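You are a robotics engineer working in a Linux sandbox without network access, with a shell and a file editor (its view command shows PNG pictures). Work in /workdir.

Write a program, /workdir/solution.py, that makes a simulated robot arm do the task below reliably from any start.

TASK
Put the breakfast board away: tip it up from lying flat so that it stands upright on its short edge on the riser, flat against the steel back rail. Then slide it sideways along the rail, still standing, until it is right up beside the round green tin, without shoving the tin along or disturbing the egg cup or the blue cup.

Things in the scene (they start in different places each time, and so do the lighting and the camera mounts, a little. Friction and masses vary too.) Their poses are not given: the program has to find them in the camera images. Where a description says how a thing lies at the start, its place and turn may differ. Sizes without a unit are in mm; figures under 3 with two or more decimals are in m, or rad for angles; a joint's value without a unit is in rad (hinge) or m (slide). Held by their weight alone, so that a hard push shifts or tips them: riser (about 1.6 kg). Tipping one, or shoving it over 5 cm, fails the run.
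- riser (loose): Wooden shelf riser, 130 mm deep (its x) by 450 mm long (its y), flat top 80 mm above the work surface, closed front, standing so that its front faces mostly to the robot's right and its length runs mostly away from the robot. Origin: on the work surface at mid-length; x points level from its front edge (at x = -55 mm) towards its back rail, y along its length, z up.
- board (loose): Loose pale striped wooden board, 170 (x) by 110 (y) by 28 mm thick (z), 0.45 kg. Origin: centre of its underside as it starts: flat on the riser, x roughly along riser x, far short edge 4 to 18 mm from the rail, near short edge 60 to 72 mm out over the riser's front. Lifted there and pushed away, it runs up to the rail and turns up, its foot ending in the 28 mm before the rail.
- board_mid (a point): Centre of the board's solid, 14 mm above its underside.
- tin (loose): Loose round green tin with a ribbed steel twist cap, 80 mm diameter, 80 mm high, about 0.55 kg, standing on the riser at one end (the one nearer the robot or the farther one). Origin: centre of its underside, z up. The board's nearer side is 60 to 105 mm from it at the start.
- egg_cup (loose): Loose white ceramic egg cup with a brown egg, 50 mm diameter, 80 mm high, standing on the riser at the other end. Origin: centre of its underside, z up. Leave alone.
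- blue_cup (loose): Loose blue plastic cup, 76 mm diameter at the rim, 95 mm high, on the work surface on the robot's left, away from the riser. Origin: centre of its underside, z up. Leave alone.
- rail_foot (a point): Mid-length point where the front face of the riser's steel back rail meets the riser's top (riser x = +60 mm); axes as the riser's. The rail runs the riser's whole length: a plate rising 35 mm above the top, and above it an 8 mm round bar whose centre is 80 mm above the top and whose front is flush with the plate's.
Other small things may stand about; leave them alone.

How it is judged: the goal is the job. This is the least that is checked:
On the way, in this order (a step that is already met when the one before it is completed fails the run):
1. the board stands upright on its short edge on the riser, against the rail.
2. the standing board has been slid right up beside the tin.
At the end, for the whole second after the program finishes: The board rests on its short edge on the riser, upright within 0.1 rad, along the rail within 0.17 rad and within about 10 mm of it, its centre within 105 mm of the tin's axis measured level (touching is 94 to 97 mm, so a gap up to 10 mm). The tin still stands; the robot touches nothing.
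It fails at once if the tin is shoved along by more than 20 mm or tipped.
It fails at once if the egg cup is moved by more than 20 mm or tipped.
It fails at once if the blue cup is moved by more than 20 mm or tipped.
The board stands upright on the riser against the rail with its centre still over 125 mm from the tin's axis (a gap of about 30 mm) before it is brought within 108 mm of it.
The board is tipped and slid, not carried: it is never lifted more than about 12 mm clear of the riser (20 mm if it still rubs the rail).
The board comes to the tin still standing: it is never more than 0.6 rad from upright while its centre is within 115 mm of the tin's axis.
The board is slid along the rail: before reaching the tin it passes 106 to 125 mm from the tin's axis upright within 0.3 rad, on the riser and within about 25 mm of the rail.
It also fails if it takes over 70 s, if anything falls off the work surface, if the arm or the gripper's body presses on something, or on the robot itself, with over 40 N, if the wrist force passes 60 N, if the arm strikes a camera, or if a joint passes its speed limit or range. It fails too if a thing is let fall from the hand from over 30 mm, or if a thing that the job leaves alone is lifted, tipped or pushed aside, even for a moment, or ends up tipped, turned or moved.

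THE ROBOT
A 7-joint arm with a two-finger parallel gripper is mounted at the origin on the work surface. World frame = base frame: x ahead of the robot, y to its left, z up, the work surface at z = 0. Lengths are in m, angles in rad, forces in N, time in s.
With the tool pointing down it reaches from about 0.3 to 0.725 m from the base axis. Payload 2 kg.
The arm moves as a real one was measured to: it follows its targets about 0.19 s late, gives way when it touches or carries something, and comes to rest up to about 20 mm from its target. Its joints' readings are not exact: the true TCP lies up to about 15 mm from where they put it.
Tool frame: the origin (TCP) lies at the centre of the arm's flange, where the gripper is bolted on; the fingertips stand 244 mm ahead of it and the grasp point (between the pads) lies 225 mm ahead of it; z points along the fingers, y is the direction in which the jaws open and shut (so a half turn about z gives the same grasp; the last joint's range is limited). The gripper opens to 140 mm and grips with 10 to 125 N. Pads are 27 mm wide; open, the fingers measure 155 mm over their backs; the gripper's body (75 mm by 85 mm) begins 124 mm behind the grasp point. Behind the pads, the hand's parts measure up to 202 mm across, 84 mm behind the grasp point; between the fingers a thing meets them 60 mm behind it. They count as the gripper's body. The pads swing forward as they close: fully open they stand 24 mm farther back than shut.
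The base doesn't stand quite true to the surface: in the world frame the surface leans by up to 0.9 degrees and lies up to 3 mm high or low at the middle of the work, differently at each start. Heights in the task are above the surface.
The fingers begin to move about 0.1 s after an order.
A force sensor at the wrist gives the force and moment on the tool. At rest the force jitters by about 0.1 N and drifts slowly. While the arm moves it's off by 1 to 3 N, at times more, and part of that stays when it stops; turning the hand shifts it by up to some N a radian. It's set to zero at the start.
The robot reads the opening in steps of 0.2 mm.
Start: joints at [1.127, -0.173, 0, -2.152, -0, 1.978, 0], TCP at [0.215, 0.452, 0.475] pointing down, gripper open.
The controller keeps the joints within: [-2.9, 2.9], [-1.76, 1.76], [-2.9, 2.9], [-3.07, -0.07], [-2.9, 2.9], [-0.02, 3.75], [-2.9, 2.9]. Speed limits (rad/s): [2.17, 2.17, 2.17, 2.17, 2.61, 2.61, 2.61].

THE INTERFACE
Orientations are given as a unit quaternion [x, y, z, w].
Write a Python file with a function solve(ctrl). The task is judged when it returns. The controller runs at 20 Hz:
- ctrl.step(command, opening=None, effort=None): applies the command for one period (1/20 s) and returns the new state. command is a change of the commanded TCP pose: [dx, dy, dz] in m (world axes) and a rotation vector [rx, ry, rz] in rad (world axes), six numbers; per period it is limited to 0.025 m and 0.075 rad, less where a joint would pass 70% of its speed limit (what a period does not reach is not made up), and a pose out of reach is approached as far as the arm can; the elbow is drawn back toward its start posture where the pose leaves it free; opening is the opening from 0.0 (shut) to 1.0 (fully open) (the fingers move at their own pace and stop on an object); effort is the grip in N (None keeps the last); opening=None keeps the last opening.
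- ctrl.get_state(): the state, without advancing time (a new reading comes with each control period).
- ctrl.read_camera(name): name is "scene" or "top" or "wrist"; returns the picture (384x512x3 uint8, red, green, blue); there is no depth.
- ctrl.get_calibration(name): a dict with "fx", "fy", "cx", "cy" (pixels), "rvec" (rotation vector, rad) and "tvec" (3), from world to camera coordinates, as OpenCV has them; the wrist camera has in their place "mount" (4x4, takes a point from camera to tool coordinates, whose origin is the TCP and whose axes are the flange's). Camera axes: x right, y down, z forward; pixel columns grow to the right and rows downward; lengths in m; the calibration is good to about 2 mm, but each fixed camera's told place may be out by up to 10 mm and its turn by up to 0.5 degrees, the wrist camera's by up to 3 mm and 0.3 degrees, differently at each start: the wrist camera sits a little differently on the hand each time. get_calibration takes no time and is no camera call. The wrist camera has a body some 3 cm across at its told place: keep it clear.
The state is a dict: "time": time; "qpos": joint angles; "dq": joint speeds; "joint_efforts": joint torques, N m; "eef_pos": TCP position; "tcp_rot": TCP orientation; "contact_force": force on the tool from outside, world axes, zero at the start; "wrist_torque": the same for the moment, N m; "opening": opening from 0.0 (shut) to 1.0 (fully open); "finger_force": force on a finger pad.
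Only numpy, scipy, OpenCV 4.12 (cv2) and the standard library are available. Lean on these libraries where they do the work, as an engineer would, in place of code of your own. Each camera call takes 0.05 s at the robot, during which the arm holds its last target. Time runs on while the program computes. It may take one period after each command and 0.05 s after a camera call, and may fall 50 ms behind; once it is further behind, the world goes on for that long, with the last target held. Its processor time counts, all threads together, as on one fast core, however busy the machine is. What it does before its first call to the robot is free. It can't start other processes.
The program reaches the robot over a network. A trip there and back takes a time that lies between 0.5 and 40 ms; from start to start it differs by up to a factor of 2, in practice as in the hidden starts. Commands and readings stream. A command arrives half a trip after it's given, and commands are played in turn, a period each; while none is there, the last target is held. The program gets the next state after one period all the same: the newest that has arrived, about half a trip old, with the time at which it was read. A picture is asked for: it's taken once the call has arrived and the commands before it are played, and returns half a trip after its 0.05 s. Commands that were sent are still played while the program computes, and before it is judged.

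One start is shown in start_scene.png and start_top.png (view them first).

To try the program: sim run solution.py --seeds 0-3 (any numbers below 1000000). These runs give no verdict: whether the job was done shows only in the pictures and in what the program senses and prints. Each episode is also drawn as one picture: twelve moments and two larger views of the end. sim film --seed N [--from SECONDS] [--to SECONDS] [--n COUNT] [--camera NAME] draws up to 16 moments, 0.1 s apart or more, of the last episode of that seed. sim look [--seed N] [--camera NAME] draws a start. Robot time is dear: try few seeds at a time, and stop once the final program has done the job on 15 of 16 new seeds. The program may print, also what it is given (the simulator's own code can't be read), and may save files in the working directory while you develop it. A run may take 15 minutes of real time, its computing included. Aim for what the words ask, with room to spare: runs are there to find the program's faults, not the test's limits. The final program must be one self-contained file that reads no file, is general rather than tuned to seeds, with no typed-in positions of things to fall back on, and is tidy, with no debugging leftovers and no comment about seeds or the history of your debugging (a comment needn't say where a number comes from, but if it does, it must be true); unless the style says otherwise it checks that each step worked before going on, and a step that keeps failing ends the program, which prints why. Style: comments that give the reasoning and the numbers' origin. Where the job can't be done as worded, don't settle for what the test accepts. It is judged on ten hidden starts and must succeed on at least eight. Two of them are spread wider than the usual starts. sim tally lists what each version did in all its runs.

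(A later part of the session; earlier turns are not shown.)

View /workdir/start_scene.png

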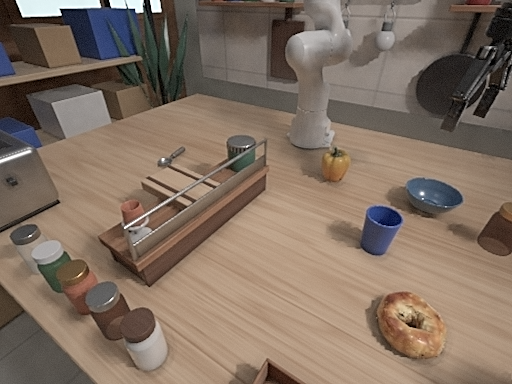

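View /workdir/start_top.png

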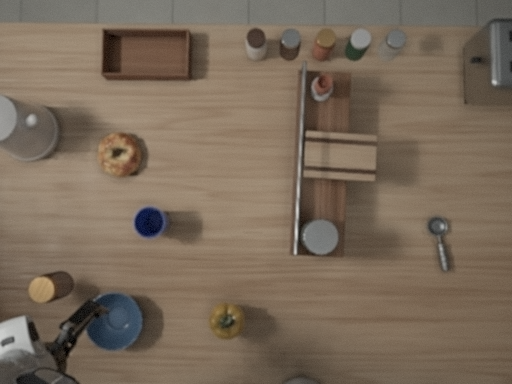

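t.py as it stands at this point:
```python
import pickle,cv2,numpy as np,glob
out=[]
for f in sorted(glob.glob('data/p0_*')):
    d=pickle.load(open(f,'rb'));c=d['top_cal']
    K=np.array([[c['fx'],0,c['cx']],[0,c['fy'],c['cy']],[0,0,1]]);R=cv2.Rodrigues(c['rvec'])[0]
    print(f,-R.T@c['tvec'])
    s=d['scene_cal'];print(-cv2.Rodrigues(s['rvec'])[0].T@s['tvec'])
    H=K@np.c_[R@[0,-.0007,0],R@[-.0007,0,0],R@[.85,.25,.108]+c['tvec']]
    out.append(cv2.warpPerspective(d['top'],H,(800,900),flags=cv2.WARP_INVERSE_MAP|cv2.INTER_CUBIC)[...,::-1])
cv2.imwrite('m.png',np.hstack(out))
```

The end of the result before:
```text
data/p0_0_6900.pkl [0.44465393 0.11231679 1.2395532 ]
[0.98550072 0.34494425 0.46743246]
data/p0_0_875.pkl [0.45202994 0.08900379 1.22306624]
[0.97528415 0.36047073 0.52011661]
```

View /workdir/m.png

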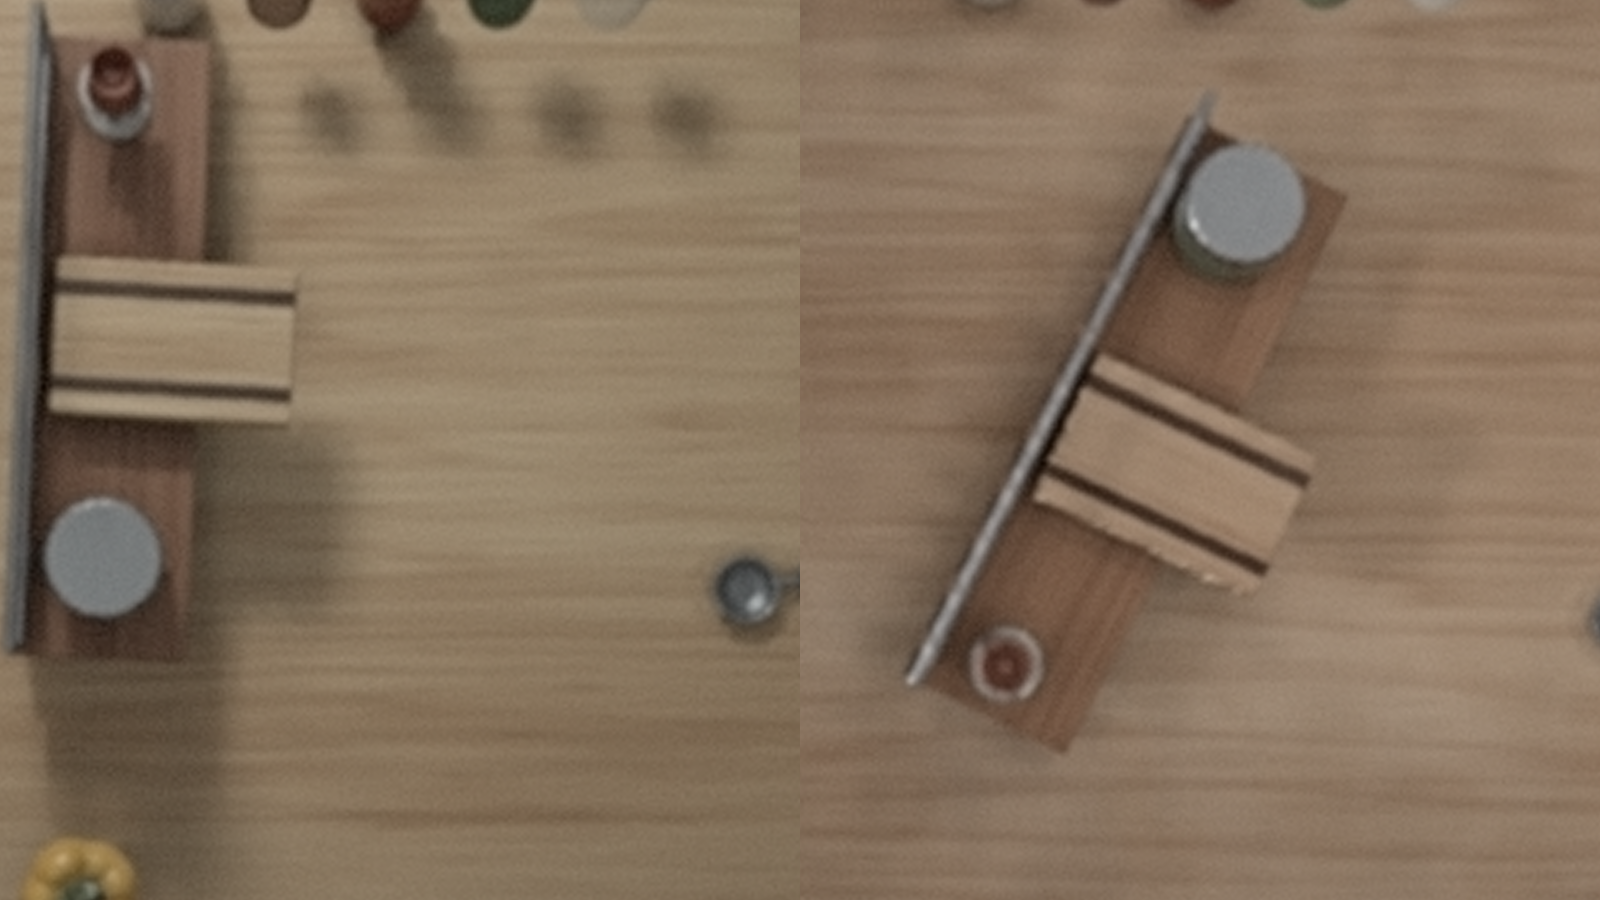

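```bash
cd /workdir; cat > rec.py <<'E'

# ---- development recorder ----
import pickle as _pk, os as _os, time as _tm
class _Rec:
    def __init__(s,c): s.c=c; s.log=[]; s.img=[]; s.last=None
    def step(s,cmd,opening=None,effort=None):
        st=s.c.step(cmd,opening,effort); s.log.append((np.array(cmd,float),opening,st)); return st
    def get_state(s): return s.c.get_state()
    def get_calibration(s,n): return s.c.get_calibration(n)
    def read_camera(s,n):
        im=s.c.read_camera(n); s.img.append((n,im,s.c.get_calibration(n),s.c.get_state())); return im
_solve=solve
def solve(ctrl):
    r=_Rec(ctrl)
    try: _solve(r)
    finally:
        tag=globals().get('TAG','run')
        if tag!='probe':
            for n in ('top','scene'): r.read_camera(n)
        c=ctrl.get_calibration('top'); key='%05d'%(int(abs(c['tvec'][0])*1e7)%100000)
        _pk.dump(dict(log=r.log,img=r.img,dbg=globals().get('DBG')),open('/workdir/data/%s_%s.pkl'%(tag,key),'wb')); print('saved',key)
E
cat > probe1_.py <<'E'
import numpy as np, cv2
from scipy.spatial.transform import Rotation as Rot
TAG='probe'
def camK(c): return np.array([[c['fx'],0,c['cx']],[0,c['fy'],c['cy']],[0,0,1]])
def rect(img,c,o,ex,ey,nx,ny):
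    R=cv2.Rodrigues(c['rvec'])[0]
    H=camK(c)@np.c_[R@ex,R@ey,R@o+c['tvec']]
    return cv2.warpPerspective(img,H,(nx,ny),flags=cv2.WARP_INVERSE_MAP|cv2.INTER_LINEAR,borderMode=cv2.BORDER_REPLICATE)
def coarse(img,c):
    g=np.log(img.astype(np.float32).mean(2)+8); s=0.0022; n=380; best=(-9,)
    for yaw in np.radians(np.arange(30,150,2.)):
        ex=np.array([np.cos(yaw),np.sin(yaw),0]);ey=np.array([-ex[1],ex[0],0])
        o=np.array([.52,-.05,.108])-(ex+ey)*s*n/2
        a=cv2.blur(rect(g,c,o,ex*s,ey*s,n,n),(77,1))
        r=np.minimum(np.roll(a,5,0),np.roll(a,-5,0))-a
        sc=np.minimum(np.roll(r,15,0),np.roll(r,-15,0))
        j,i=np.unravel_index(sc.argmax(),sc.shape)
        if sc[j,i]>best[0]: best=(sc[j,i],o+ex*s*i+ey*s*j,yaw)
    return best
def solve(ctrl):
    sc,b,yaw=coarse(ctrl.read_camera('top'),ctrl.get_calibration('top')); print(sc,b,yaw)
    ex=np.array([np.cos(yaw),np.sin(yaw),0]);ez=np.array([0,0,1.]);ey=np.cross(ez,ex)
    st=ctrl.get_state(); cur=[st['eef_pos'].copy(),Rot.from_quat(st['tcp_rot'])]
    def ori(t):
        z=np.sin(t)*ex-np.cos(t)*ez
        return Rot.from_matrix(np.c_[np.cross(ey,z),ey,z])
    def send(p,R):
        ctrl.step(np.r_[p-cur[0],(R*cur[1].inv()).as_rotvec()]);cur[:]=[p,R]
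    def go(g,R,T,rv=None):
        p0,R0=cur; g0=p0+R0.apply([0,0,.225]); rv=(R*R0.inv()).as_rotvec() if rv is None else rv; N=int(T*20)
        for k in range(1,N+1):
            u=.5-.5*np.cos(np.pi*k/N); Rk=Rot.from_rotvec(rv*u)*R0
            send(g0+(g-g0)*u-Rk.apply([0,0,.225]),Rk)
    def hold(T):
        for k in range(int(T*20)): ctrl.step(np.zeros(6))
    R=ori(0); rv=(R*cur[1].inv()).as_rotvec()
    if rv[2]>0: rv=rv*(1-2*np.pi/np.linalg.norm(rv))
    go(b+ez*.17+ex*.03,R,4,rv);hold(1);ctrl.read_camera('wrist')
    a=np.radians(55); g=b-ex*.06-ez*.014; R=ori(a)
    go(g-R.apply([0,0,.10]),R,3);hold(1);ctrl.read_camera('wrist');ctrl.read_camera('scene')
    go(g-R.apply([0,0,.05]),R,1.5);hold(1);ctrl.read_camera('wrist')
    piv=b+ex*.065-ez*.028+ez*.08
    def tp(th):
        Q=Rot.from_rotvec(ey*th); return piv+Q.apply(-ex*.145+ez*.014),Q*R
    go(*tp(0),1.5);hold(1)
    for k in range(1,141):
        g,Q=tp(np.pi/2*(.5-.5*np.cos(np.pi*k/140)));send(g-Q.apply([0,0,.225]),Q)
    hold(1);ctrl.read_camera('wrist');ctrl.read_camera('scene')
    go(g,ori(0),2);hold(1);ctrl.read_camera('wrist')
    go(g+ey*.08,ori(0),3);hold(1)
E
cat probe1_.py rec.py > probe1.py; sim run probe1.py --seeds 0-1; ls data/*.pkl
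```

```text
seed 0: ran (31.21 s, 0.13 s of it while the program computed)
  peaks (forces smoothed over 0.04 s; joint_speed as a share of its limit): {'wrist_N': 0.58, 'joint_speed': 0.32}
  printed:
    0.8004179 [ 0.51768306 -0.01460181  0.108     ] 1.117010721276371
    saved 16286
seed 1: ran (31.14 s, 0.08 s of it while the program computed)
  peaks (forces smoothed over 0.04 s; joint_speed as a share of its limit): {'wrist_N': 0.62, 'joint_speed': 0.28}
  printed:
    0.714962 [0.61205153 0.13101976 0.108     ] 1.5009831567151235
    saved 64586
seed 0 drawn, picture: /workdir/pics/film_4_0.png
seed 1 drawn, picture: /workdir/pics/film_4_1.png
2 run
data/p0_0_6900.pkl
data/p0_0_875.pkl
data/probe_16286.pkl
data/probe_64586.pkl
```

```bash
cd /workdir; cat > t.py <<'E'
import pickle,cv2,numpy as np,glob
from scipy.spatial.transform import Rotation as Rot
rows=[]
for f in sorted(glob.glob('data/probe_*')):
    d=pickle.load(open(f,'rb'))
    im=[i[1][...,::-1] for i in d['img'][1:]]; im.append(im[0]*0)
    rows+= [np.hstack(im[:4]),np.hstack(im[4:8])]
cv2.imwrite('m.png',np.vstack(rows))
E
python3 t.py; python3 -c "import matplotlib; print(matplotlib.__version__)"
```

View /workdir/m.png

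```text
Traceback (most recent call last):
  File "<string>", line 1, in <module>
    import matplotlib; print(matplotlib.__version__)
    ^^^^^^^^^^^^^^^^^
ModuleNotFoundError: No module named 'matplotlib'
```

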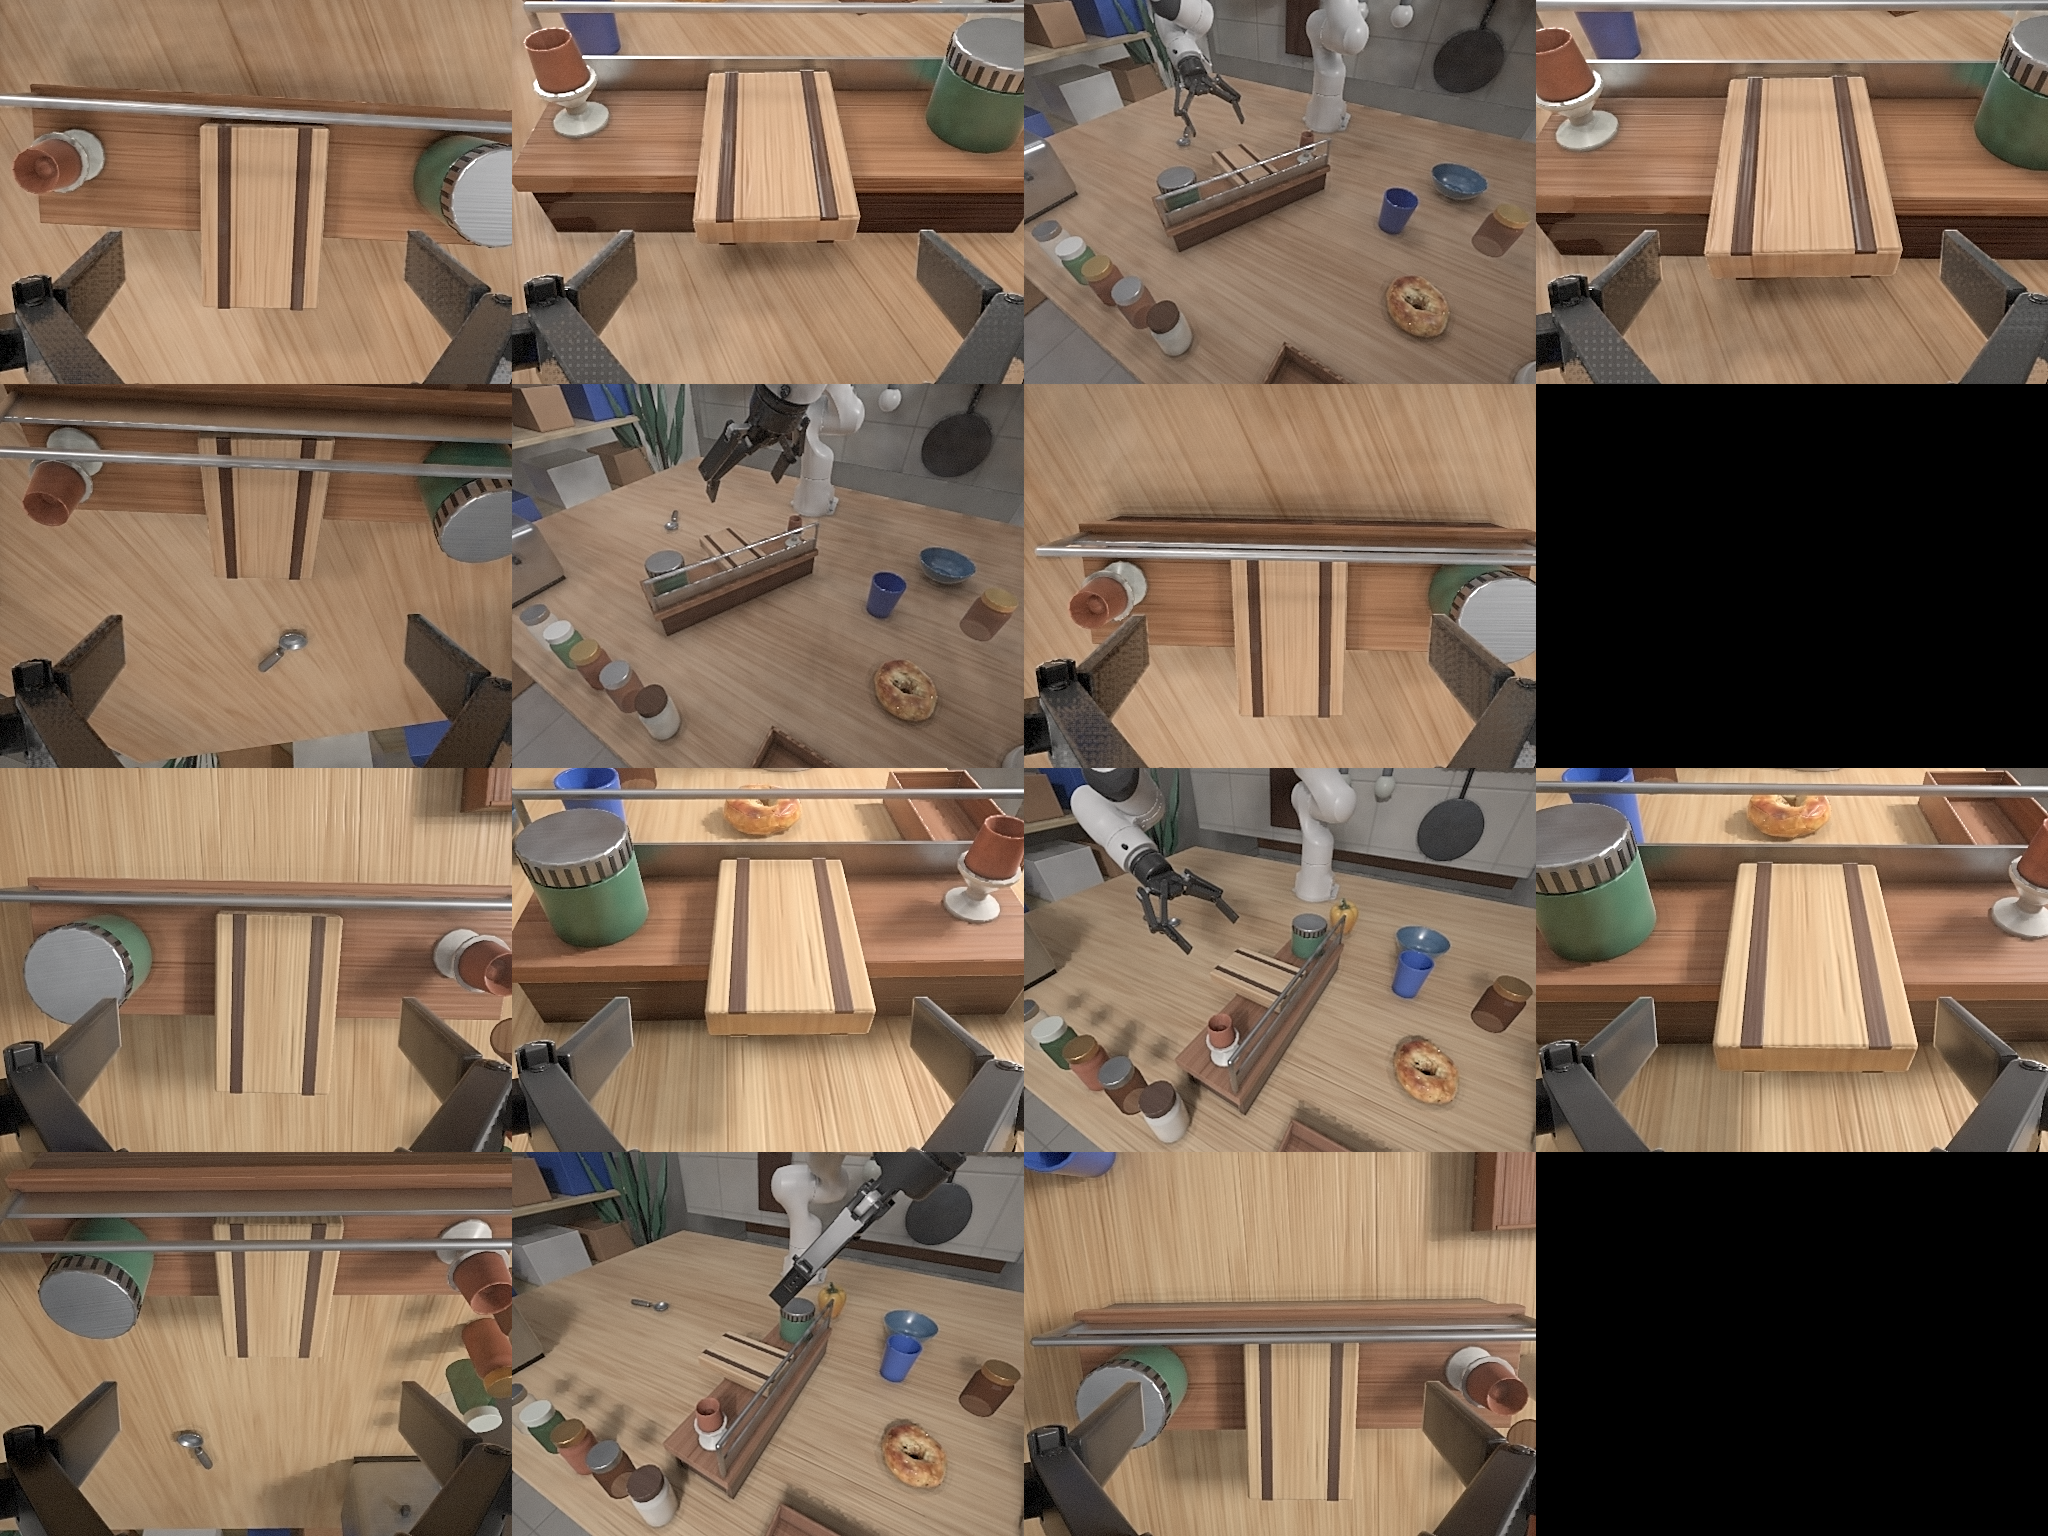

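```bash
cd /workdir; cat > t.py <<'E'
import pickle,cv2,numpy as np,glob
from scipy.spatial.transform import Rotation as Rot
np.set_printoptions(precision=1,suppress=True,linewidth=200)
for f in sorted(glob.glob('data/probe_*')):
    d=pickle.load(open(f,'rb')); s=d['img'][0][3]; p=s['eef_pos'].copy();R=Rot.from_quat(s['tcp_rot']); H=[]
    for k,(c,o,s) in enumerate(d['log']):
        p=p+c[:3];R=Rot.from_rotvec(c[3:])*R;H.append((p,R))
        if k%10==9:
            p_,R_=H[k-4]; Rm=Rot.from_quat(s['tcp_rot'])
            print('%5.1f'%s['time'],'flange',(s['eef_pos']-p_)*1e3,'tip',(s['eef_pos']+Rm.apply([0,0,.225])-p_-R_.apply([0,0,.225]))*1e3,'rot',np.degrees((Rm*R_.inv()).as_rotvec()),'F',s['contact_force'],'T',s['wrist_torque']*10,'q',s['qpos'])
E
python3 t.py
```

```text
  0.7 flange [-1.3  4.3 -1.1] tip [-1.7  4.1 -1.1] rot [-0.   0.1  1.5] F [-0.9  0.1  0.1] T [0.3 0.4 0.1] q [ 1.1 -0.2 -0.  -2.2 -0.   2.   0. ]
  1.2 flange [ 2.1 12.3 -4.9] tip [ 0.2 11.9 -4.9] rot [-0.1  0.5  2.5] F [ 0.8  0.7 -0.4] T [ 0.3 -0.1  0.1] q [ 1.1 -0.2 -0.  -2.2 -0.   2.   0.2]
  1.7 flange [ 3.3 12.8 -4.2] tip [ 1.2 15.4 -4.2] rot [0.7 0.5 3.2] F [ 1.6 -0.3 -0.3] T [-0.1 -0.  -0.1] q [ 1.  -0.3 -0.1 -2.3 -0.   2.   0.5]
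  2.2 flange [ 3.6 10.7 -4. ] tip [ 2.8 13.6 -3.9] rot [0.8 0.2 3.7] F [ 0.4 -1.9 -0. ] T [-0.4  0.1 -0. ] q [ 0.8 -0.3 -0.1 -2.3 -0.   2.   0.8]
  2.7 flange [-3.1  5.1 -7.4] tip [-2.8  8.6 -7.4] rot [ 0.9 -0.1  3.8] F [ 1.6 -3.2 -1.1] T [-1.   0.1 -0.3] q [ 0.6 -0.3 -0.1 -2.3 -0.   2.   1.2]
  3.2 flange [-10.2   2.6  -4.4] tip [-6.5  6.5 -4.3] rot [ 1.  -1.   3.6] F [ 0.4 -5.3 -0.3] T [-1.1  0.6 -0.4] q [ 0.4 -0.3 -0.2 -2.2 -0.   2.   1.6]
  3.7 flange [-8.8  2.2 -5.2] tip [-5.2  2.3 -5.2] rot [ 0.  -0.9  3.1] F [-0.3 -5.7 -0.1] T [-0.9  0.5 -0.5] q [ 0.3 -0.2 -0.2 -2.1 -0.   1.9  1.9]
  4.2 flange [-6.2  0.2 -5.5] tip [-3.3 -2.7 -5.4] rot [-0.7 -0.7  2.3] F [-0.5 -5.2 -0.1] T [-0.6  0.4 -0.5] q [ 0.2 -0.1 -0.2 -2.  -0.   1.9  2. ]
  4.7 flange [-4.1 -1.3 -5.3] tip [-1.7 -4.2 -5.2] rot [-0.8 -0.6  1.5] F [-1.3 -5.1 -0.1] T [-0.3  0.7 -0.4] q [ 0.2 -0.1 -0.2 -2.  -0.   1.9  2. ]
  5.2 flange [-4.2 -1.1 -5. ] tip [-1.7 -4.2 -5. ] rot [-0.8 -0.6  1.4] F [-1.3 -5.2 -0.2] T [-0.4  0.6 -0.5] q [ 0.2 -0.1 -0.1 -2.  -0.   1.9  2. ]
  5.8 flange [-0.   1.9 -1.9] tip [ 0.  -2.4 -2. ] rot [-1.1 -0.   0.3] F [-1.  -4.4 -0. ] T [-0.3  0.6 -0.3] q [ 0.1 -0.1 -0.1 -2.  -0.   1.9  2. ]
  6.3 flange [12.8  5.9 -2.6] tip [ 4.7 -0.4 -3.8] rot [-1.6  2.2 -0.6] F [-1.5 -4.8 -0.3] T [-2.8  0.9 -0.3] q [ 0.1 -0.1 -0.2 -2.1  0.1  2.   1.9]
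  6.8 flange [11.2  3.6 -0.3] tip [ 2.5 -0.9 -3.2] rot [-1.2  2.5 -0.3] F [-0.9 -5.1 -0.9] T [-7.2  3.3 -0.5] q [ 0.  -0.2 -0.3 -2.3  0.3  2.1  1.6]
  7.3 flange [2.1 4.9 4.8] tip [ 0.  -1.1  0.4] rot [-1.6  1.1 -0.8] F [-0.8 -4.7 -1.4] T [-11.6   6.   -0.6] q [-0.1 -0.2 -0.4 -2.4  0.6  2.1  1.2]
  7.8 flange [-5.   9.3  1.9] tip [-6.6  3.3 -4.5] rot [-1.8  1.4 -0.9] F [-0.6 -4.  -2.2] T [-14.5   8.   -0.4] q [-0.2 -0.  -0.5 -2.4  0.8  2.   0.8]
  8.3 flange [-5.7  5.1  0.6] tip [-7.3 -0.1 -6.6] rot [-1.7  1.7 -0.8] F [-1.2 -4.3 -1.8] T [-16.    8.8  -0.5] q [-0.4  0.1 -0.4 -2.3  0.9  1.8  0.7]
  8.8 flange [-2.8  3.8 -1.6] tip [-4.6  0.  -7.4] rot [-1.3  1.4 -0.5] F [-0.6 -4.  -2.1] T [-15.9   8.7  -0.7] q [-0.5  0.2 -0.4 -2.3  0.9  1.8  0.7]
  9.3 flange [-2.5  3.6 -2.1] tip [-3.2  1.  -5.9] rot [-0.8  1.1 -0.6] F [-0.8 -4.3 -1.9] T [-16.1   8.8  -0.6] q [-0.5  0.2 -0.3 -2.3  0.9  1.8  0.7]
 10.0 flange [-2.2  2.4  0.2] tip [-3.1  1.3 -1.8] rot [-0.3  0.7 -0.3] F [-1.1 -4.2 -2. ] T [-16.3   8.8  -0.7] q [-0.6  0.2 -0.2 -2.3  0.9  1.8  0.7]
 10.5 flange [ 0.3 -1.1  3. ] tip [-4.2 -0.8  0.7] rot [-0.3  1.1  0.7] F [-0.6 -4.2 -2.2] T [-16.4   8.4  -0.6] q [-0.6  0.2 -0.1 -2.3  0.9  1.8  0.7]
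 11.0 flange [ 1.2 -0.3  2.4] tip [-4.   0.2 -0. ] rot [-0.1  1.5  0.6] F [-0.6 -3.7 -2.5] T [-16.4   8.3  -0.7] q [-0.7  0.2 -0.1 -2.3  1.   1.9  0.7]
 11.5 flange [ 1.  -0.4  2.1] tip [-3.6  0.  -0.1] rot [-0.1  1.4  0.5] F [-1.1 -4.  -2.4] T [-16.5   8.5  -0.5] q [-0.7  0.2 -0.  -2.3  1.   1.9  0.7]
 12.0 flange [ 1.1 -0.4  2. ] tip [-2.9  0.1  0.2] rot [-0.   1.3  0.4] F [-0.5 -3.9 -2.3] T [-16.5   8.5  -0.6] q [-0.7  0.2 -0.  -2.3  1.   1.9  0.7]
 12.6 flange [ 1.1 -1.  -2.8] tip [-2.9 -0.1 -4.1] rot [0.1 1.2 0.5] F [-0.4 -3.8 -2.2] T [-16.5   8.4  -0.6] q [-0.7  0.2 -0.  -2.3  1.   1.9  0.7]
 13.1 flange [  3.4  -4.1 -10.8] tip [ -0.1  -4.3 -13.2] rot [-0.8 -0.   1.2] F [-0.1 -3.8 -1.7] T [-16.3   8.4  -0.6] q [-0.7  0.2  0.  -2.3  1.   1.9  0.7]
 13.6 flange [ 4.7 -5.4 -8.7] tip [  3.   -7.6 -12.6] rot [-1.5 -0.3  0.9] F [-0.5 -4.  -2. ] T [-16.    8.5  -0.6] q [-0.7  0.1  0.  -2.3  1.   1.9  0.7]
 14.1 flange [ 3.8 -4.8 -8. ] tip [  2.3  -7.2 -11.9] rot [-1.5 -0.3  0.8] F [-0.6 -3.9 -2. ] T [-16.1   8.7  -0.6] q [-0.7  0.1  0.  -2.3  1.   1.9  0.7]
 14.6 flange [ 3.8 -4.8 -8.1] tip [  2.2  -7.1 -12. ] rot [-1.5 -0.3  0.8] F [-0.5 -3.7 -2.3] T [-16.1   8.7  -0.6] q [-0.7  0.1  0.  -2.3  1.   1.9  0.7]
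 15.1 flange [ 3.4 -5.7 -9.3] tip [  2.5  -7.4 -12. ] rot [-1.2 -0.5  0.7] F [-1.  -3.8 -2.1] T [-16.2   8.8  -0.6] q [-0.7  0.1  0.  -2.3  1.   1.9  0.7]
 15.6 flange [ 3.3 -7.3 -9.1] tip [ 5.1 -5.6 -6. ] rot [ 0.5 -1.2  0.4] F [-0.4 -4.5 -2.4] T [-16.2   8.7  -0.8] q [-0.7  0.1  0.  -2.3  1.   1.9  0.8]
 16.1 flange [ 3.4 -7.7 -8.5] tip [ 3.8 -3.1 -3.6] rot [ 1.3 -1.1  0.9] F [-0.4 -4.2 -2.2] T [-15.4   8.1  -0.5] q [-0.7 -0.   0.1 -2.3  0.9  1.9  0.9]
 16.6 flange [ 3.4 -7.8 -8.4] tip [ 3.  -2.2 -3.9] rot [ 1.5 -0.8  1.1] F [-0.9 -4.4 -2. ] T [-14.    7.1  -0.7] q [-0.7 -0.1  0.1 -2.3  0.8  2.   1. ]
 17.1 flange [ -0.3  -6.1 -10. ] tip [-1.6  0.  -6.7] rot [ 1.5 -0.3  1.2] F [-0.8 -4.7 -0.8] T [-11.8   5.8  -0.6] q [-0.6 -0.2  0.1 -2.3  0.7  2.   1.2]
 17.6 flange [-2.8 -5.5 -9.8] tip [-4.9  0.6 -7.7] rot [1.5 0.1 1.3] F [-1.2 -4.7 -1.7] T [-9.2  4.5 -0.4] q [-0.5 -0.2  0.1 -2.3  0.5  2.   1.4]
 18.1 flange [-2.8 -5.4 -9.4] tip [-1.6 -1.5 -8.4] rot [ 0.9 -0.5  1. ] F [-0.8 -4.7 -0.9] T [-5.9  2.9 -0.5] q [-0.5 -0.2  0.2 -2.2  0.3  2.   1.6]
 18.6 flange [-9.5 -3.8 -4.9] tip [-5.1 -1.3 -4.6] rot [ 0.6 -1.2  1. ] F [-1.3 -5.  -0.1] T [-2.4  1.6 -0.5] q [-0.4 -0.2  0.3 -2.1  0.1  2.   1.8]
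 19.1 flange [-10.1  -4.7  -5. ] tip [-6.3 -1.5 -5.4] rot [ 0.9 -0.9  1.2] F [-1.3 -5.2 -0.2] T [ 0.8 -0.3 -0.4] q [-0.3 -0.1  0.3 -2.  -0.   1.8  2. ]
 19.6 flange [-10.   -5.4  -4.2] tip [-6.9 -2.  -5.3] rot [ 1.  -0.5  1.3] F [-0.5 -4.8  0.5] T [ 3.9 -1.9 -0.3] q [-0.2 -0.   0.3 -1.8 -0.2  1.7  2.2]
 20.1 flange [-9.3 -3.6 -3.8] tip [-6.7 -0.3 -5.5] rot [ 1.1 -0.2  1.4] F [-1.1 -4.6  0.4] T [ 6.7 -3.  -0.3] q [-0.1  0.1  0.3 -1.7 -0.3  1.6  2.3]
 20.6 flange [-7.6 -4.1 -3.8] tip [-5.6 -0.7 -5.9] rot [1.3 0.1 1.3] F [-0.6 -4.8  1.2] T [ 8.4 -4.1 -0.2] q [ 0.1  0.3  0.3 -1.5 -0.4  1.4  2.3]
 21.1 flange [-5.6 -3.6 -4.2] tip [-4.3 -0.3 -6.4] rot [1.3 0.3 1.3] F [-0.9 -5.2  1.3] T [ 9.6 -4.7 -0.2] q [ 0.2  0.3  0.2 -1.4 -0.4  1.3  2.4]
 21.6 flange [-3.6 -2.8 -4.6] tip [-2.7  0.2 -6.7] rot [1.2 0.3 1. ] F [-1.  -4.5  1. ] T [10.3 -5.  -0.2] q [ 0.3  0.4  0.1 -1.4 -0.4  1.3  2.4]
 22.1 flange [-2.3 -2.4 -4.4] tip [-0.6 -2.4 -4.9] rot [ 0.2 -0.1  0.7] F [-1.  -4.7  1.7] T [10.5 -4.9 -0.2] q [ 0.3  0.4  0.1 -1.3 -0.4  1.3  2.4]
 22.6 flange [-2.4 -2.3 -4.1] tip [-0.4 -4.8 -3.1] rot [-0.6 -0.4  0.4] F [-0.9 -4.5  1.4] T [10.7 -4.9 -0.2] q [ 0.3  0.4  0.  -1.3 -0.4  1.3  2.4]
 23.3 flange [ 0.6  0.9 -8.5] tip [-2.2 -3.6 -4.9] rot [-1.5  0.6 -0.5] F [-1.4 -4.5  0.9] T [10.5 -4.7 -0.3] q [ 0.4  0.4 -0.  -1.3 -0.4  1.3  2.4]
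 23.8 flange [12.   9.5 -5.7] tip [ 7.5  1.6 -1.6] rot [-2.4  0.8 -1. ] F [-1.1 -4.5  1.3] T [ 7.8 -3.8 -0.3] q [ 0.3  0.3 -0.1 -1.4 -0.3  1.4  2.3]
 24.3 flange [13.   6.8 -2.6] tip [ 7.1 -1.7 -0.6] rot [-2.3  1.4 -1. ] F [-0.9 -5.2  0.6] T [ 3.3 -1.9 -0.3] q [ 0.3  0.1 -0.1 -1.6 -0.2  1.6  2.2]
 24.8 flange [ 9.   4.4 -2.4] tip [ 2.9 -3.1 -2.1] rot [-1.9  1.5 -0.9] F [-1.7 -5.   0.2] T [ 0.2 -0.3 -0.4] q [ 0.2  0.  -0.1 -1.8 -0.   1.8  2.2]
 25.3 flange [ 6.1  2.8 -3.5] tip [ 0.7 -3.3 -3.3] rot [-1.6  1.4 -0.9] F [-1.2 -5.  -0. ] T [-0.  -0.2 -0.4] q [ 0.2  0.  -0.1 -1.8 -0.   1.8  2.2]
 25.8 flange [ 6.2  1.9 -3.6] tip [ 0.8 -4.1 -3.4] rot [-1.5  1.4 -0.9] F [-1.  -4.9  0.3] T [-0.1 -0.2 -0.3] q [ 0.2  0.  -0.1 -1.8 -0.   1.8  2.2]
 26.4 flange [ 7.1  1.7 -3.8] tip [ 1.6 -4.1 -3.7] rot [-1.5  1.4 -0.8] F [-1.2 -5.6 -0.1] T [-0.2 -0.2 -0.4] q [ 0.2  0.  -0.1 -1.8 -0.   1.8  2.2]
 26.9 flange [ 8.5  1.2 -3.5] tip [ 2.8 -4.3 -3.4] rot [-1.4  1.5 -0.3] F [-1.6 -5.3 -0.1] T [-0.3 -0.3 -0.3] q [ 0.2 -0.  -0.1 -1.8 -0.   1.8  2.2]
 27.4 flange [ 9.2  0.2 -3.1] tip [ 3.3 -4.7 -3. ] rot [-1.3  1.5  0.7] F [-0.9 -5.3 -0.3] T [-0.3 -0.3 -0.3] q [ 0.2 -0.1 -0.  -1.9 -0.   1.8  2.2]
 27.9 flange [ 9.3 -1.1 -2.9] tip [ 3.2 -5.6 -2.7] rot [-1.1  1.6  1.4] F [-1.2 -5.3  0.1] T [-0.2 -0.3 -0.3] q [ 0.2 -0.1 -0.  -2.  -0.   1.8  2.2]
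 28.4 flange [ 8.6 -2.  -2.7] tip [ 2.5 -6.4 -2.6] rot [-1.1  1.6  1.4] F [-1.1 -5.   0.3] T [-0.2 -0.3 -0.4] q [ 0.2 -0.2 -0.  -2.  -0.   1.8  2.2]
 28.9 flange [ 7.5 -2.8 -2.7] tip [ 1.5 -7.2 -2.6] rot [-1.1  1.5  1.3] F [-1.2 -4.6  0.1] T [-0.1 -0.1 -0.4] q [ 0.2 -0.2 -0.  -2.  -0.   1.8  2.2]
 29.4 flange [ 6.8 -3.  -3. ] tip [ 0.9 -7.3 -2.8] rot [-1.1  1.5  1.3] F [-1.  -5.1  0.1] T [-0.3 -0.3 -0.3] q [ 0.2 -0.2 -0.  -2.  -0.   1.8  2.2]
 29.9 flange [ 6.8 -3.  -3. ] tip [ 0.9 -7.3 -2.9] rot [-1.1  1.5  1.3] F [-1.  -5.1  0. ] T [-0.2 -0.2 -0.4] q [ 0.2 -0.2 -0.  -2.  -0.   1.8  2.2]
  0.7 flange [-2.3  2.5 -0.4] tip [-2.5  2.6 -0.4] rot [0.  0.1 1.4] F [ 0.   0.4 -0.3] T [0.2 0.4 0.1] q [ 1.1 -0.2 -0.  -2.2 -0.   2.   0. ]
  1.2 flange [-0.6  7.7 -3.3] tip [-1.9  8.2 -3.3] rot [0.1 0.3 2.4] F [-1.1 -0.1 -0.7] T [0.2 0.3 0.1] q [ 1.1 -0.2 -0.  -2.2 -0.   2.   0.1]
  1.7 flange [ 0.3  8.9 -5.5] tip [-1.7 11.2 -5.5] rot [0.6 0.5 3. ] F [-1.3  0.8 -0.7] T [0.1 0.5 0. ] q [ 1.  -0.2 -0.1 -2.2 -0.   2.   0.4]
  2.2 flange [-6.5  1.4 -6.3] tip [-6.8  5.8 -6.2] rot [1.1 0.  3.4] F [-1.6  0.6 -0.7] T [-0.1  1.   0. ] q [ 0.9 -0.2 -0.1 -2.1 -0.   2.   0.7]
  2.7 flange [-10.8  -1.   -4.3] tip [-8.1  3.7 -4.2] rot [ 1.2 -0.7  3.5] F [-2.4  0.7  0.7] T [ 0.3  1.1 -0.2] q [ 0.7 -0.1 -0.2 -2.1 -0.   2.   1.1]
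  3.2 flange [-11.   -1.4  -4.5] tip [-6.4 -1.7 -4.4] rot [-0.1 -1.2  3.5] F [-2.1  0.9 -0.1] T [ 1.   1.1 -0.3] q [ 0.6  0.  -0.2 -1.9 -0.   1.9  1.4]
  3.7 flange [-9.8 -1.1 -4.8] tip [-5.8 -3.4 -4.7] rot [-0.6 -1.   2.9] F [-2.8  2.2 -0.7] T [ 1.3  0.8 -0.6] q [ 0.5  0.1 -0.2 -1.7  0.   1.9  1.7]
  4.2 flange [-6.3 -1.8 -5.1] tip [-3.  -5.3 -5. ] rot [-0.9 -0.8  2.1] F [-2.3  2.5  0.2] T [ 1.3  0.4 -0.7] q [ 0.5  0.2 -0.2 -1.6  0.   1.8  1.8]
  4.7 flange [-3.7 -1.4 -4.9] tip [-0.9 -4.2 -4.8] rot [-0.7 -0.7  1.4] F [-2.6  2.3 -0.2] T [ 1.5  0.7 -0.6] q [ 0.4  0.2 -0.2 -1.6  0.   1.8  1.8]
  5.2 flange [-3.4 -1.3 -5. ] tip [-1.  -2.6 -5. ] rot [-0.4 -0.6  1.3] F [-2.5  2.3  0.2] T [ 1.3  0.6 -0.5] q [ 0.4  0.2 -0.2 -1.6  0.   1.8  1.9]
  5.8 flange [-1.   1.9 -2.2] tip [ 0.5 -2.9 -2.2] rot [-1.2 -0.4  0.7] F [-2.4  3.4  0.2] T [ 1.4  0.5 -0.5] q [ 0.4  0.2 -0.1 -1.6  0.   1.8  1.9]
  6.2 flange [ 9.8  6.1 -3.6] tip [ 5.4 -2.  -4.8] rot [-2.1  1.2 -0.8] F [-2.3  3.3  0.8] T [-1.3  0.1 -0.6] q [ 0.3  0.2 -0.1 -1.7  0.2  1.9  1.7]
  6.8 flange [ 8.6  5.5 -1.5] tip [ 3.  -1.1 -4.1] rot [-1.8  1.7 -0.4] F [-1.9  2.1  0.4] T [-6.2  0.4 -0.5] q [ 0.1  0.2 -0.1 -1.8  0.4  2.   1.5]
  7.2 flange [0.1 4.1 3.6] tip [ 0.6 -3.9 -2. ] rot [-2.5  0.5 -1. ] F [-2.8  1.5  0.2] T [-10.7   1.8  -0.3] q [-0.1  0.2 -0.1 -1.9  0.7  1.9  1.1]
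  7.8 flange [-8.   4.1  0. ] tip [-7.6 -3.8 -8.2] rot [-2.8  1.  -1.1] F [-2.6  0.5  0.9] T [-14.4   2.1  -0. ] q [-0.2  0.4 -0.1 -1.9  0.8  1.8  0.9]
  8.2 flange [-6.4  2.9 -1.9] tip [ -6.5  -3.6 -10.5] rot [-2.7  1.2 -0.9] F [-3.   1.3 -0.1] T [-16.2   2.3   0. ] q [-0.4  0.5 -0.  -1.8  0.9  1.8  0.8]
  8.8 flange [-3.7  3.2 -2.2] tip [-2.6 -0.4 -7. ] rot [-1.5  0.7 -0.9] F [-2.4  1.2  0.2] T [-16.2   2.3  -0.1] q [-0.4  0.5  0.  -1.8  0.9  1.7  0.8]
  9.2 flange [-3.9  3.  -1.3] tip [-1.9  1.7 -2.9] rot [-0.5  0.3 -0.8] F [-2.3  1.1  0.2] T [-16.6   2.4   0. ] q [-0.5  0.5  0.1 -1.8  0.9  1.7  0.8]
  9.9 flange [-3.8  1.7  0.1] tip [-3.4  1.7  0.2] rot [ 0.   0.2 -0.2] F [-2.8  1.   0.1] T [-16.6   2.4   0.2] q [-0.5  0.5  0.1 -1.8  0.8  1.7  0.8]
 10.4 flange [ 1.1 -0.6  0.8] tip [ 0.6 -0.5  1. ] rot [0.  0.  0.2] F [-2.4  1.1  0.7] T [-16.7   2.1  -0. ] q [-0.5  0.5  0.2 -1.8  0.8  1.8  0.8]
 10.9 flange [1.1 0.1 0.4] tip [-0.6 -0.3 -0.4] rot [-0.2  0.3  0.4] F [-2.4  1.1  0.1] T [-16.7   2.    0. ] q [-0.5  0.5  0.2 -1.8  0.8  1.8  0.8]
 11.4 flange [0.8 0.1 0.3] tip [-0.   0.   0.2] rot [-0.   0.1  0.2] F [-2.6  0.9  0. ] T [-16.7   2.1   0.1] q [-0.5  0.5  0.2 -1.8  0.8  1.8  0.8]
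 11.9 flange [0.8 0.2 0.4] tip [0.6 0.6 0.8] rot [ 0.1 -0.   0.1] F [-2.4  0.7 -0.1] T [-16.7   2.1   0.1] q [-0.6  0.5  0.2 -1.8  0.8  1.9  0.8]
 12.5 flange [ 1.1 -0.3 -3.8] tip [ 0.8  0.6 -2.6] rot [ 0.4 -0.2  0.2] F [-2.7  0.8  0.5] T [-16.8   2.2   0. ] q [-0.6  0.5  0.2 -1.8  0.8  1.9  0.8]
 13.0 flange [  4.4  -1.5 -11.4] tip [  4.7  -1.  -10.6] rot [ 0.2 -0.9  0.6] F [-2.9  1.   0.3] T [-16.8   2.2   0.1] q [-0.6  0.5  0.3 -1.8  0.8  1.9  0.9]
 13.5 flange [ 7.3 -2.3 -8.9] tip [  9.6  -3.5 -10.2] rot [-0.5 -1.4  0.2] F [-2.3  1.3 -0. ] T [-16.3   2.3   0. ] q [-0.6  0.5  0.3 -1.8  0.8  1.9  0.9]
 14.0 flange [ 6.6 -2.  -8.7] tip [  8.9  -3.3 -10.3] rot [-0.6 -1.3  0.2] F [-2.3  1.1 -0.4] T [-16.5   2.4   0.1] q [-0.6  0.5  0.3 -1.8  0.8  1.9  0.9]
 14.5 flange [ 6.6 -2.  -8.7] tip [  8.8  -3.3 -10.3] rot [-0.6 -1.3  0.2] F [-2.7  1.4 -0.3] T [-16.5   2.4   0.1] q [-0.6  0.5  0.3 -1.8  0.8  1.9  0.9]
 15.0 flange [ 6.6 -3.  -9.8] tip [  9.1  -3.5 -10.2] rot [-0.3 -1.3  0.2] F [-2.5  0.7 -0.3] T [-16.7   2.5   0. ] q [-0.6  0.5  0.3 -1.8  0.8  1.9  0.9]
 15.5 flange [ 5.9 -5.7 -9.5] tip [ 8.2 -3.4 -6.2] rot [ 1.  -1.3  0.2] F [-2.7  1.1 -0.3] T [-16.5   2.4   0. ] q [-0.6  0.4  0.3 -1.8  0.8  1.9  0.9]
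 16.0 flange [ 5.9 -5.2 -8.6] tip [ 4.8 -0.3 -3.2] rot [ 1.8 -0.7  1. ] F [-2.9  1.   0.3] T [-15.5   2.   -0. ] q [-0.5  0.4  0.3 -1.8  0.8  1.9  1. ]
 16.5 flange [ 6.7 -4.1 -8.4] tip [ 4.6  1.7 -3.3] rot [ 1.9 -0.4  1.3] F [-2.7  1.4 -0.3] T [-13.8   1.6  -0.1] q [-0.5  0.3  0.3 -1.8  0.7  1.9  1.1]
 17.0 flange [ 5.2 -3.6 -8.6] tip [ 2.2  2.3 -4.7] rot [ 1.8 -0.   1.4] F [-2.4  1.3  0.5] T [-11.4   1.3  -0.2] q [-0.4  0.2  0.3 -1.8  0.6  1.9  1.2]
 17.5 flange [  0.1  -3.  -10.2] tip [-4.   2.2 -7.9] rot [1.4 0.5 1.5] F [-2.4  1.6  0.2] T [-8.3  1.  -0.1] q [-0.3  0.2  0.3 -1.8  0.4  1.9  1.4]
 18.0 flange [  0.4  -2.7 -10.2] tip [ 0.2  1.7 -9.1] rot [ 1.1 -0.3  1.2] F [-2.4  2.1 -0. ] T [-4.6  1.  -0.3] q [-0.2  0.2  0.3 -1.8  0.2  1.9  1.6]
 18.5 flange [-6.1 -3.2 -5.2] tip [-4.1  0.9 -4.9] rot [ 1.  -0.6  1.3] F [-2.8  2.4  0.7] T [-0.8  0.9 -0.4] q [-0.1  0.2  0.2 -1.7  0.   1.9  1.8]
 19.0 flange [-7.8 -4.6 -4.6] tip [-6.3 -0.1 -5. ] rot [ 1.2 -0.3  1.4] F [-2.7  2.4 -0.1] T [ 3.   0.4 -0.6] q [ 0.1  0.2  0.2 -1.6 -0.1  1.8  1.9]
 19.5 flange [-7.3 -5.5 -4.1] tip [-6.5 -0.8 -5.2] rot [1.2 0.2 1.5] F [-2.5  2.1 -0.5] T [ 6.2 -0.2 -0.6] q [ 0.2  0.3  0.2 -1.4 -0.3  1.6  2. ]
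 20.0 flange [-5.9 -5.9 -3.8] tip [-5.8 -1.5 -5.6] rot [1.3 0.6 1.5] F [-2.6  2.9 -0.5] T [ 8.9 -0.4 -0.6] q [ 0.4  0.4  0.1 -1.2 -0.4  1.5  2.1]
 20.5 flange [-4.1 -5.6 -3.7] tip [-4.6 -1.6 -5.8] rot [1.2 0.9 1.4] F [-2.1  3.  -0.2] T [11.  -0.6 -0.6] q [ 0.5  0.6  0.  -1.1 -0.4  1.4  2.1]
 21.0 flange [-2.3 -4.  -4.1] tip [-3.7 -0.5 -6.2] rot [1.1 0.6 0.4] F [-2.2  3.  -0.6] T [12.4 -0.9 -0.7] q [ 0.6  0.7 -0.  -0.9 -0.4  1.3  2.1]
 21.5 flange [-0.3 -2.  -4.6] tip [-1.2 -0.4 -5.6] rot [ 0.5 -0.2 -0.7] F [-2.5  3.3 -0.5] T [13.2 -0.9 -0.7] q [ 0.6  0.8 -0.1 -0.7 -0.4  1.2  2.1]
 22.0 flange [ 1.5 -1.1 -4.1] tip [ 2.6 -2.3 -3.4] rot [-0.4 -0.7 -0.5] F [-2.6  3.2 -0.7] T [13.4 -0.7 -0.7] q [ 0.6  0.8 -0.1 -0.7 -0.4  1.2  2.1]
 22.5 flange [ 1.2 -1.3 -3.7] tip [ 1.8 -2.5 -2.9] rot [-0.4 -0.6 -0.6] F [-2.6  3.  -0.5] T [13.4 -0.7 -0.8] q [ 0.7  0.8 -0.2 -0.7 -0.4  1.2  2.1]
 23.2 flange [ 2.1  4.2 -7.5] tip [ 1.4 -0.3 -4.5] rot [-1.4 -0.3 -0.8] F [-1.9  3.4 -0.8] T [13.2 -0.7 -0.7] q [ 0.7  0.8 -0.2 -0.7 -0.4  1.2  2.1]
 23.7 flange [ 9.8  8.8 -5.4] tip [11.3 -0.6 -1.2] rot [-2.6 -0.6 -0.5] F [-2.1  3.  -0.6] T [10.2 -0.3 -0.7] q [ 0.6  0.7 -0.2 -0.9 -0.3  1.3  2.1]
 24.2 flange [11.7  6.7 -3.2] tip [10.9 -3.8 -1.2] rot [-2.7 -0.  -1.3] F [-2.4  2.8  0.1] T [ 5.7 -0.1 -0.6] q [ 0.5  0.5 -0.2 -1.2 -0.1  1.5  2. ]
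 24.7 flange [ 8.7  3.7 -3.2] tip [ 6.5 -5.7 -2.8] rot [-2.4  0.5 -1.2] F [-2.3  2.8 -0. ] T [ 2.2  0.  -0.6] q [ 0.5  0.4 -0.1 -1.3  0.   1.7  2. ]
 25.2 flange [ 5.5  3.7 -4.3] tip [ 2.9 -3.7 -4.1] rot [-1.9  0.6 -0.9] F [-2.1  2.7  0.5] T [ 2.   0.1 -0.5] q [ 0.4  0.3 -0.1 -1.4  0.   1.7  2. ]
 25.7 flange [ 5.7  3.5 -4.5] tip [ 2.7 -2.8 -4.4] rot [-1.6  0.8 -0.8] F [-1.8  2.8  0.1] T [ 1.8 -0.  -0.6] q [ 0.4  0.3 -0.1 -1.4  0.   1.7  2. ]
 26.3 flange [ 6.5  3.5 -4.6] tip [ 3.2 -1.6 -4.5] rot [-1.3  0.8 -0.7] F [-2.   2.4 -0. ] T [ 1.6 -0.1 -0.5] q [ 0.4  0.3 -0.1 -1.4  0.   1.7  2. ]
 26.8 flange [ 8.4  3.6 -4.2] tip [ 4.5 -0.3 -4.2] rot [-1.   1.  -0.3] F [-2.4  2.1  0.4] T [ 1.6 -0.2 -0.5] q [ 0.4  0.3 -0.1 -1.4  0.   1.7  2. ]
 27.3 flange [ 9.7  3.  -3.8] tip [ 5.1  0.6 -3.7] rot [-0.6  1.2  0.4] F [-2.3  2.5 -0.1] T [ 1.5 -0.2 -0.6] q [ 0.4  0.2 -0.1 -1.5  0.   1.7  2. ]
 27.8 flange [10.1  1.9 -3.5] tip [ 4.7  0.7 -3.4] rot [-0.3  1.4  1.1] F [-2.4  2.4  0.1] T [ 1.2 -0.1 -0.5] q [ 0.4  0.2 -0.  -1.6  0.   1.7  2. ]
 28.3 flange [ 9.3  1.2 -3.4] tip [ 3.4  0.7 -3.4] rot [-0.1  1.5  1.1] F [-1.9  2.4 -0.1] T [ 1.3 -0.2 -0.5] q [ 0.4  0.1 -0.  -1.7  0.   1.8  2. ]
 28.8 flange [ 8.   0.6 -3.5] tip [ 1.9  0.4 -3.4] rot [-0.   1.5  1.1] F [-2.3  2.5  0. ] T [ 1.3 -0.2 -0.5] q [ 0.4  0.1 -0.  -1.7  0.   1.8  2. ]
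 29.3 flange [ 7.   0.4 -3.8] tip [ 1.   0.3 -3.8] rot [-0.   1.5  1.1] F [-2.   2.8 -0.2] T [ 1.3 -0.3 -0.5] q [ 0.4  0.1 -0.  -1.7  0.   1.8  2. ]
 29.8 flange [ 7.   0.5 -3.9] tip [ 0.9  0.4 -3.8] rot [-0.   1.5  1.1] F [-2.   2.7 -0.1] T [ 1.3 -0.3 -0.5] q [ 0.4  0.1 -0.  -1.7  0.   1.8  2. ]
```

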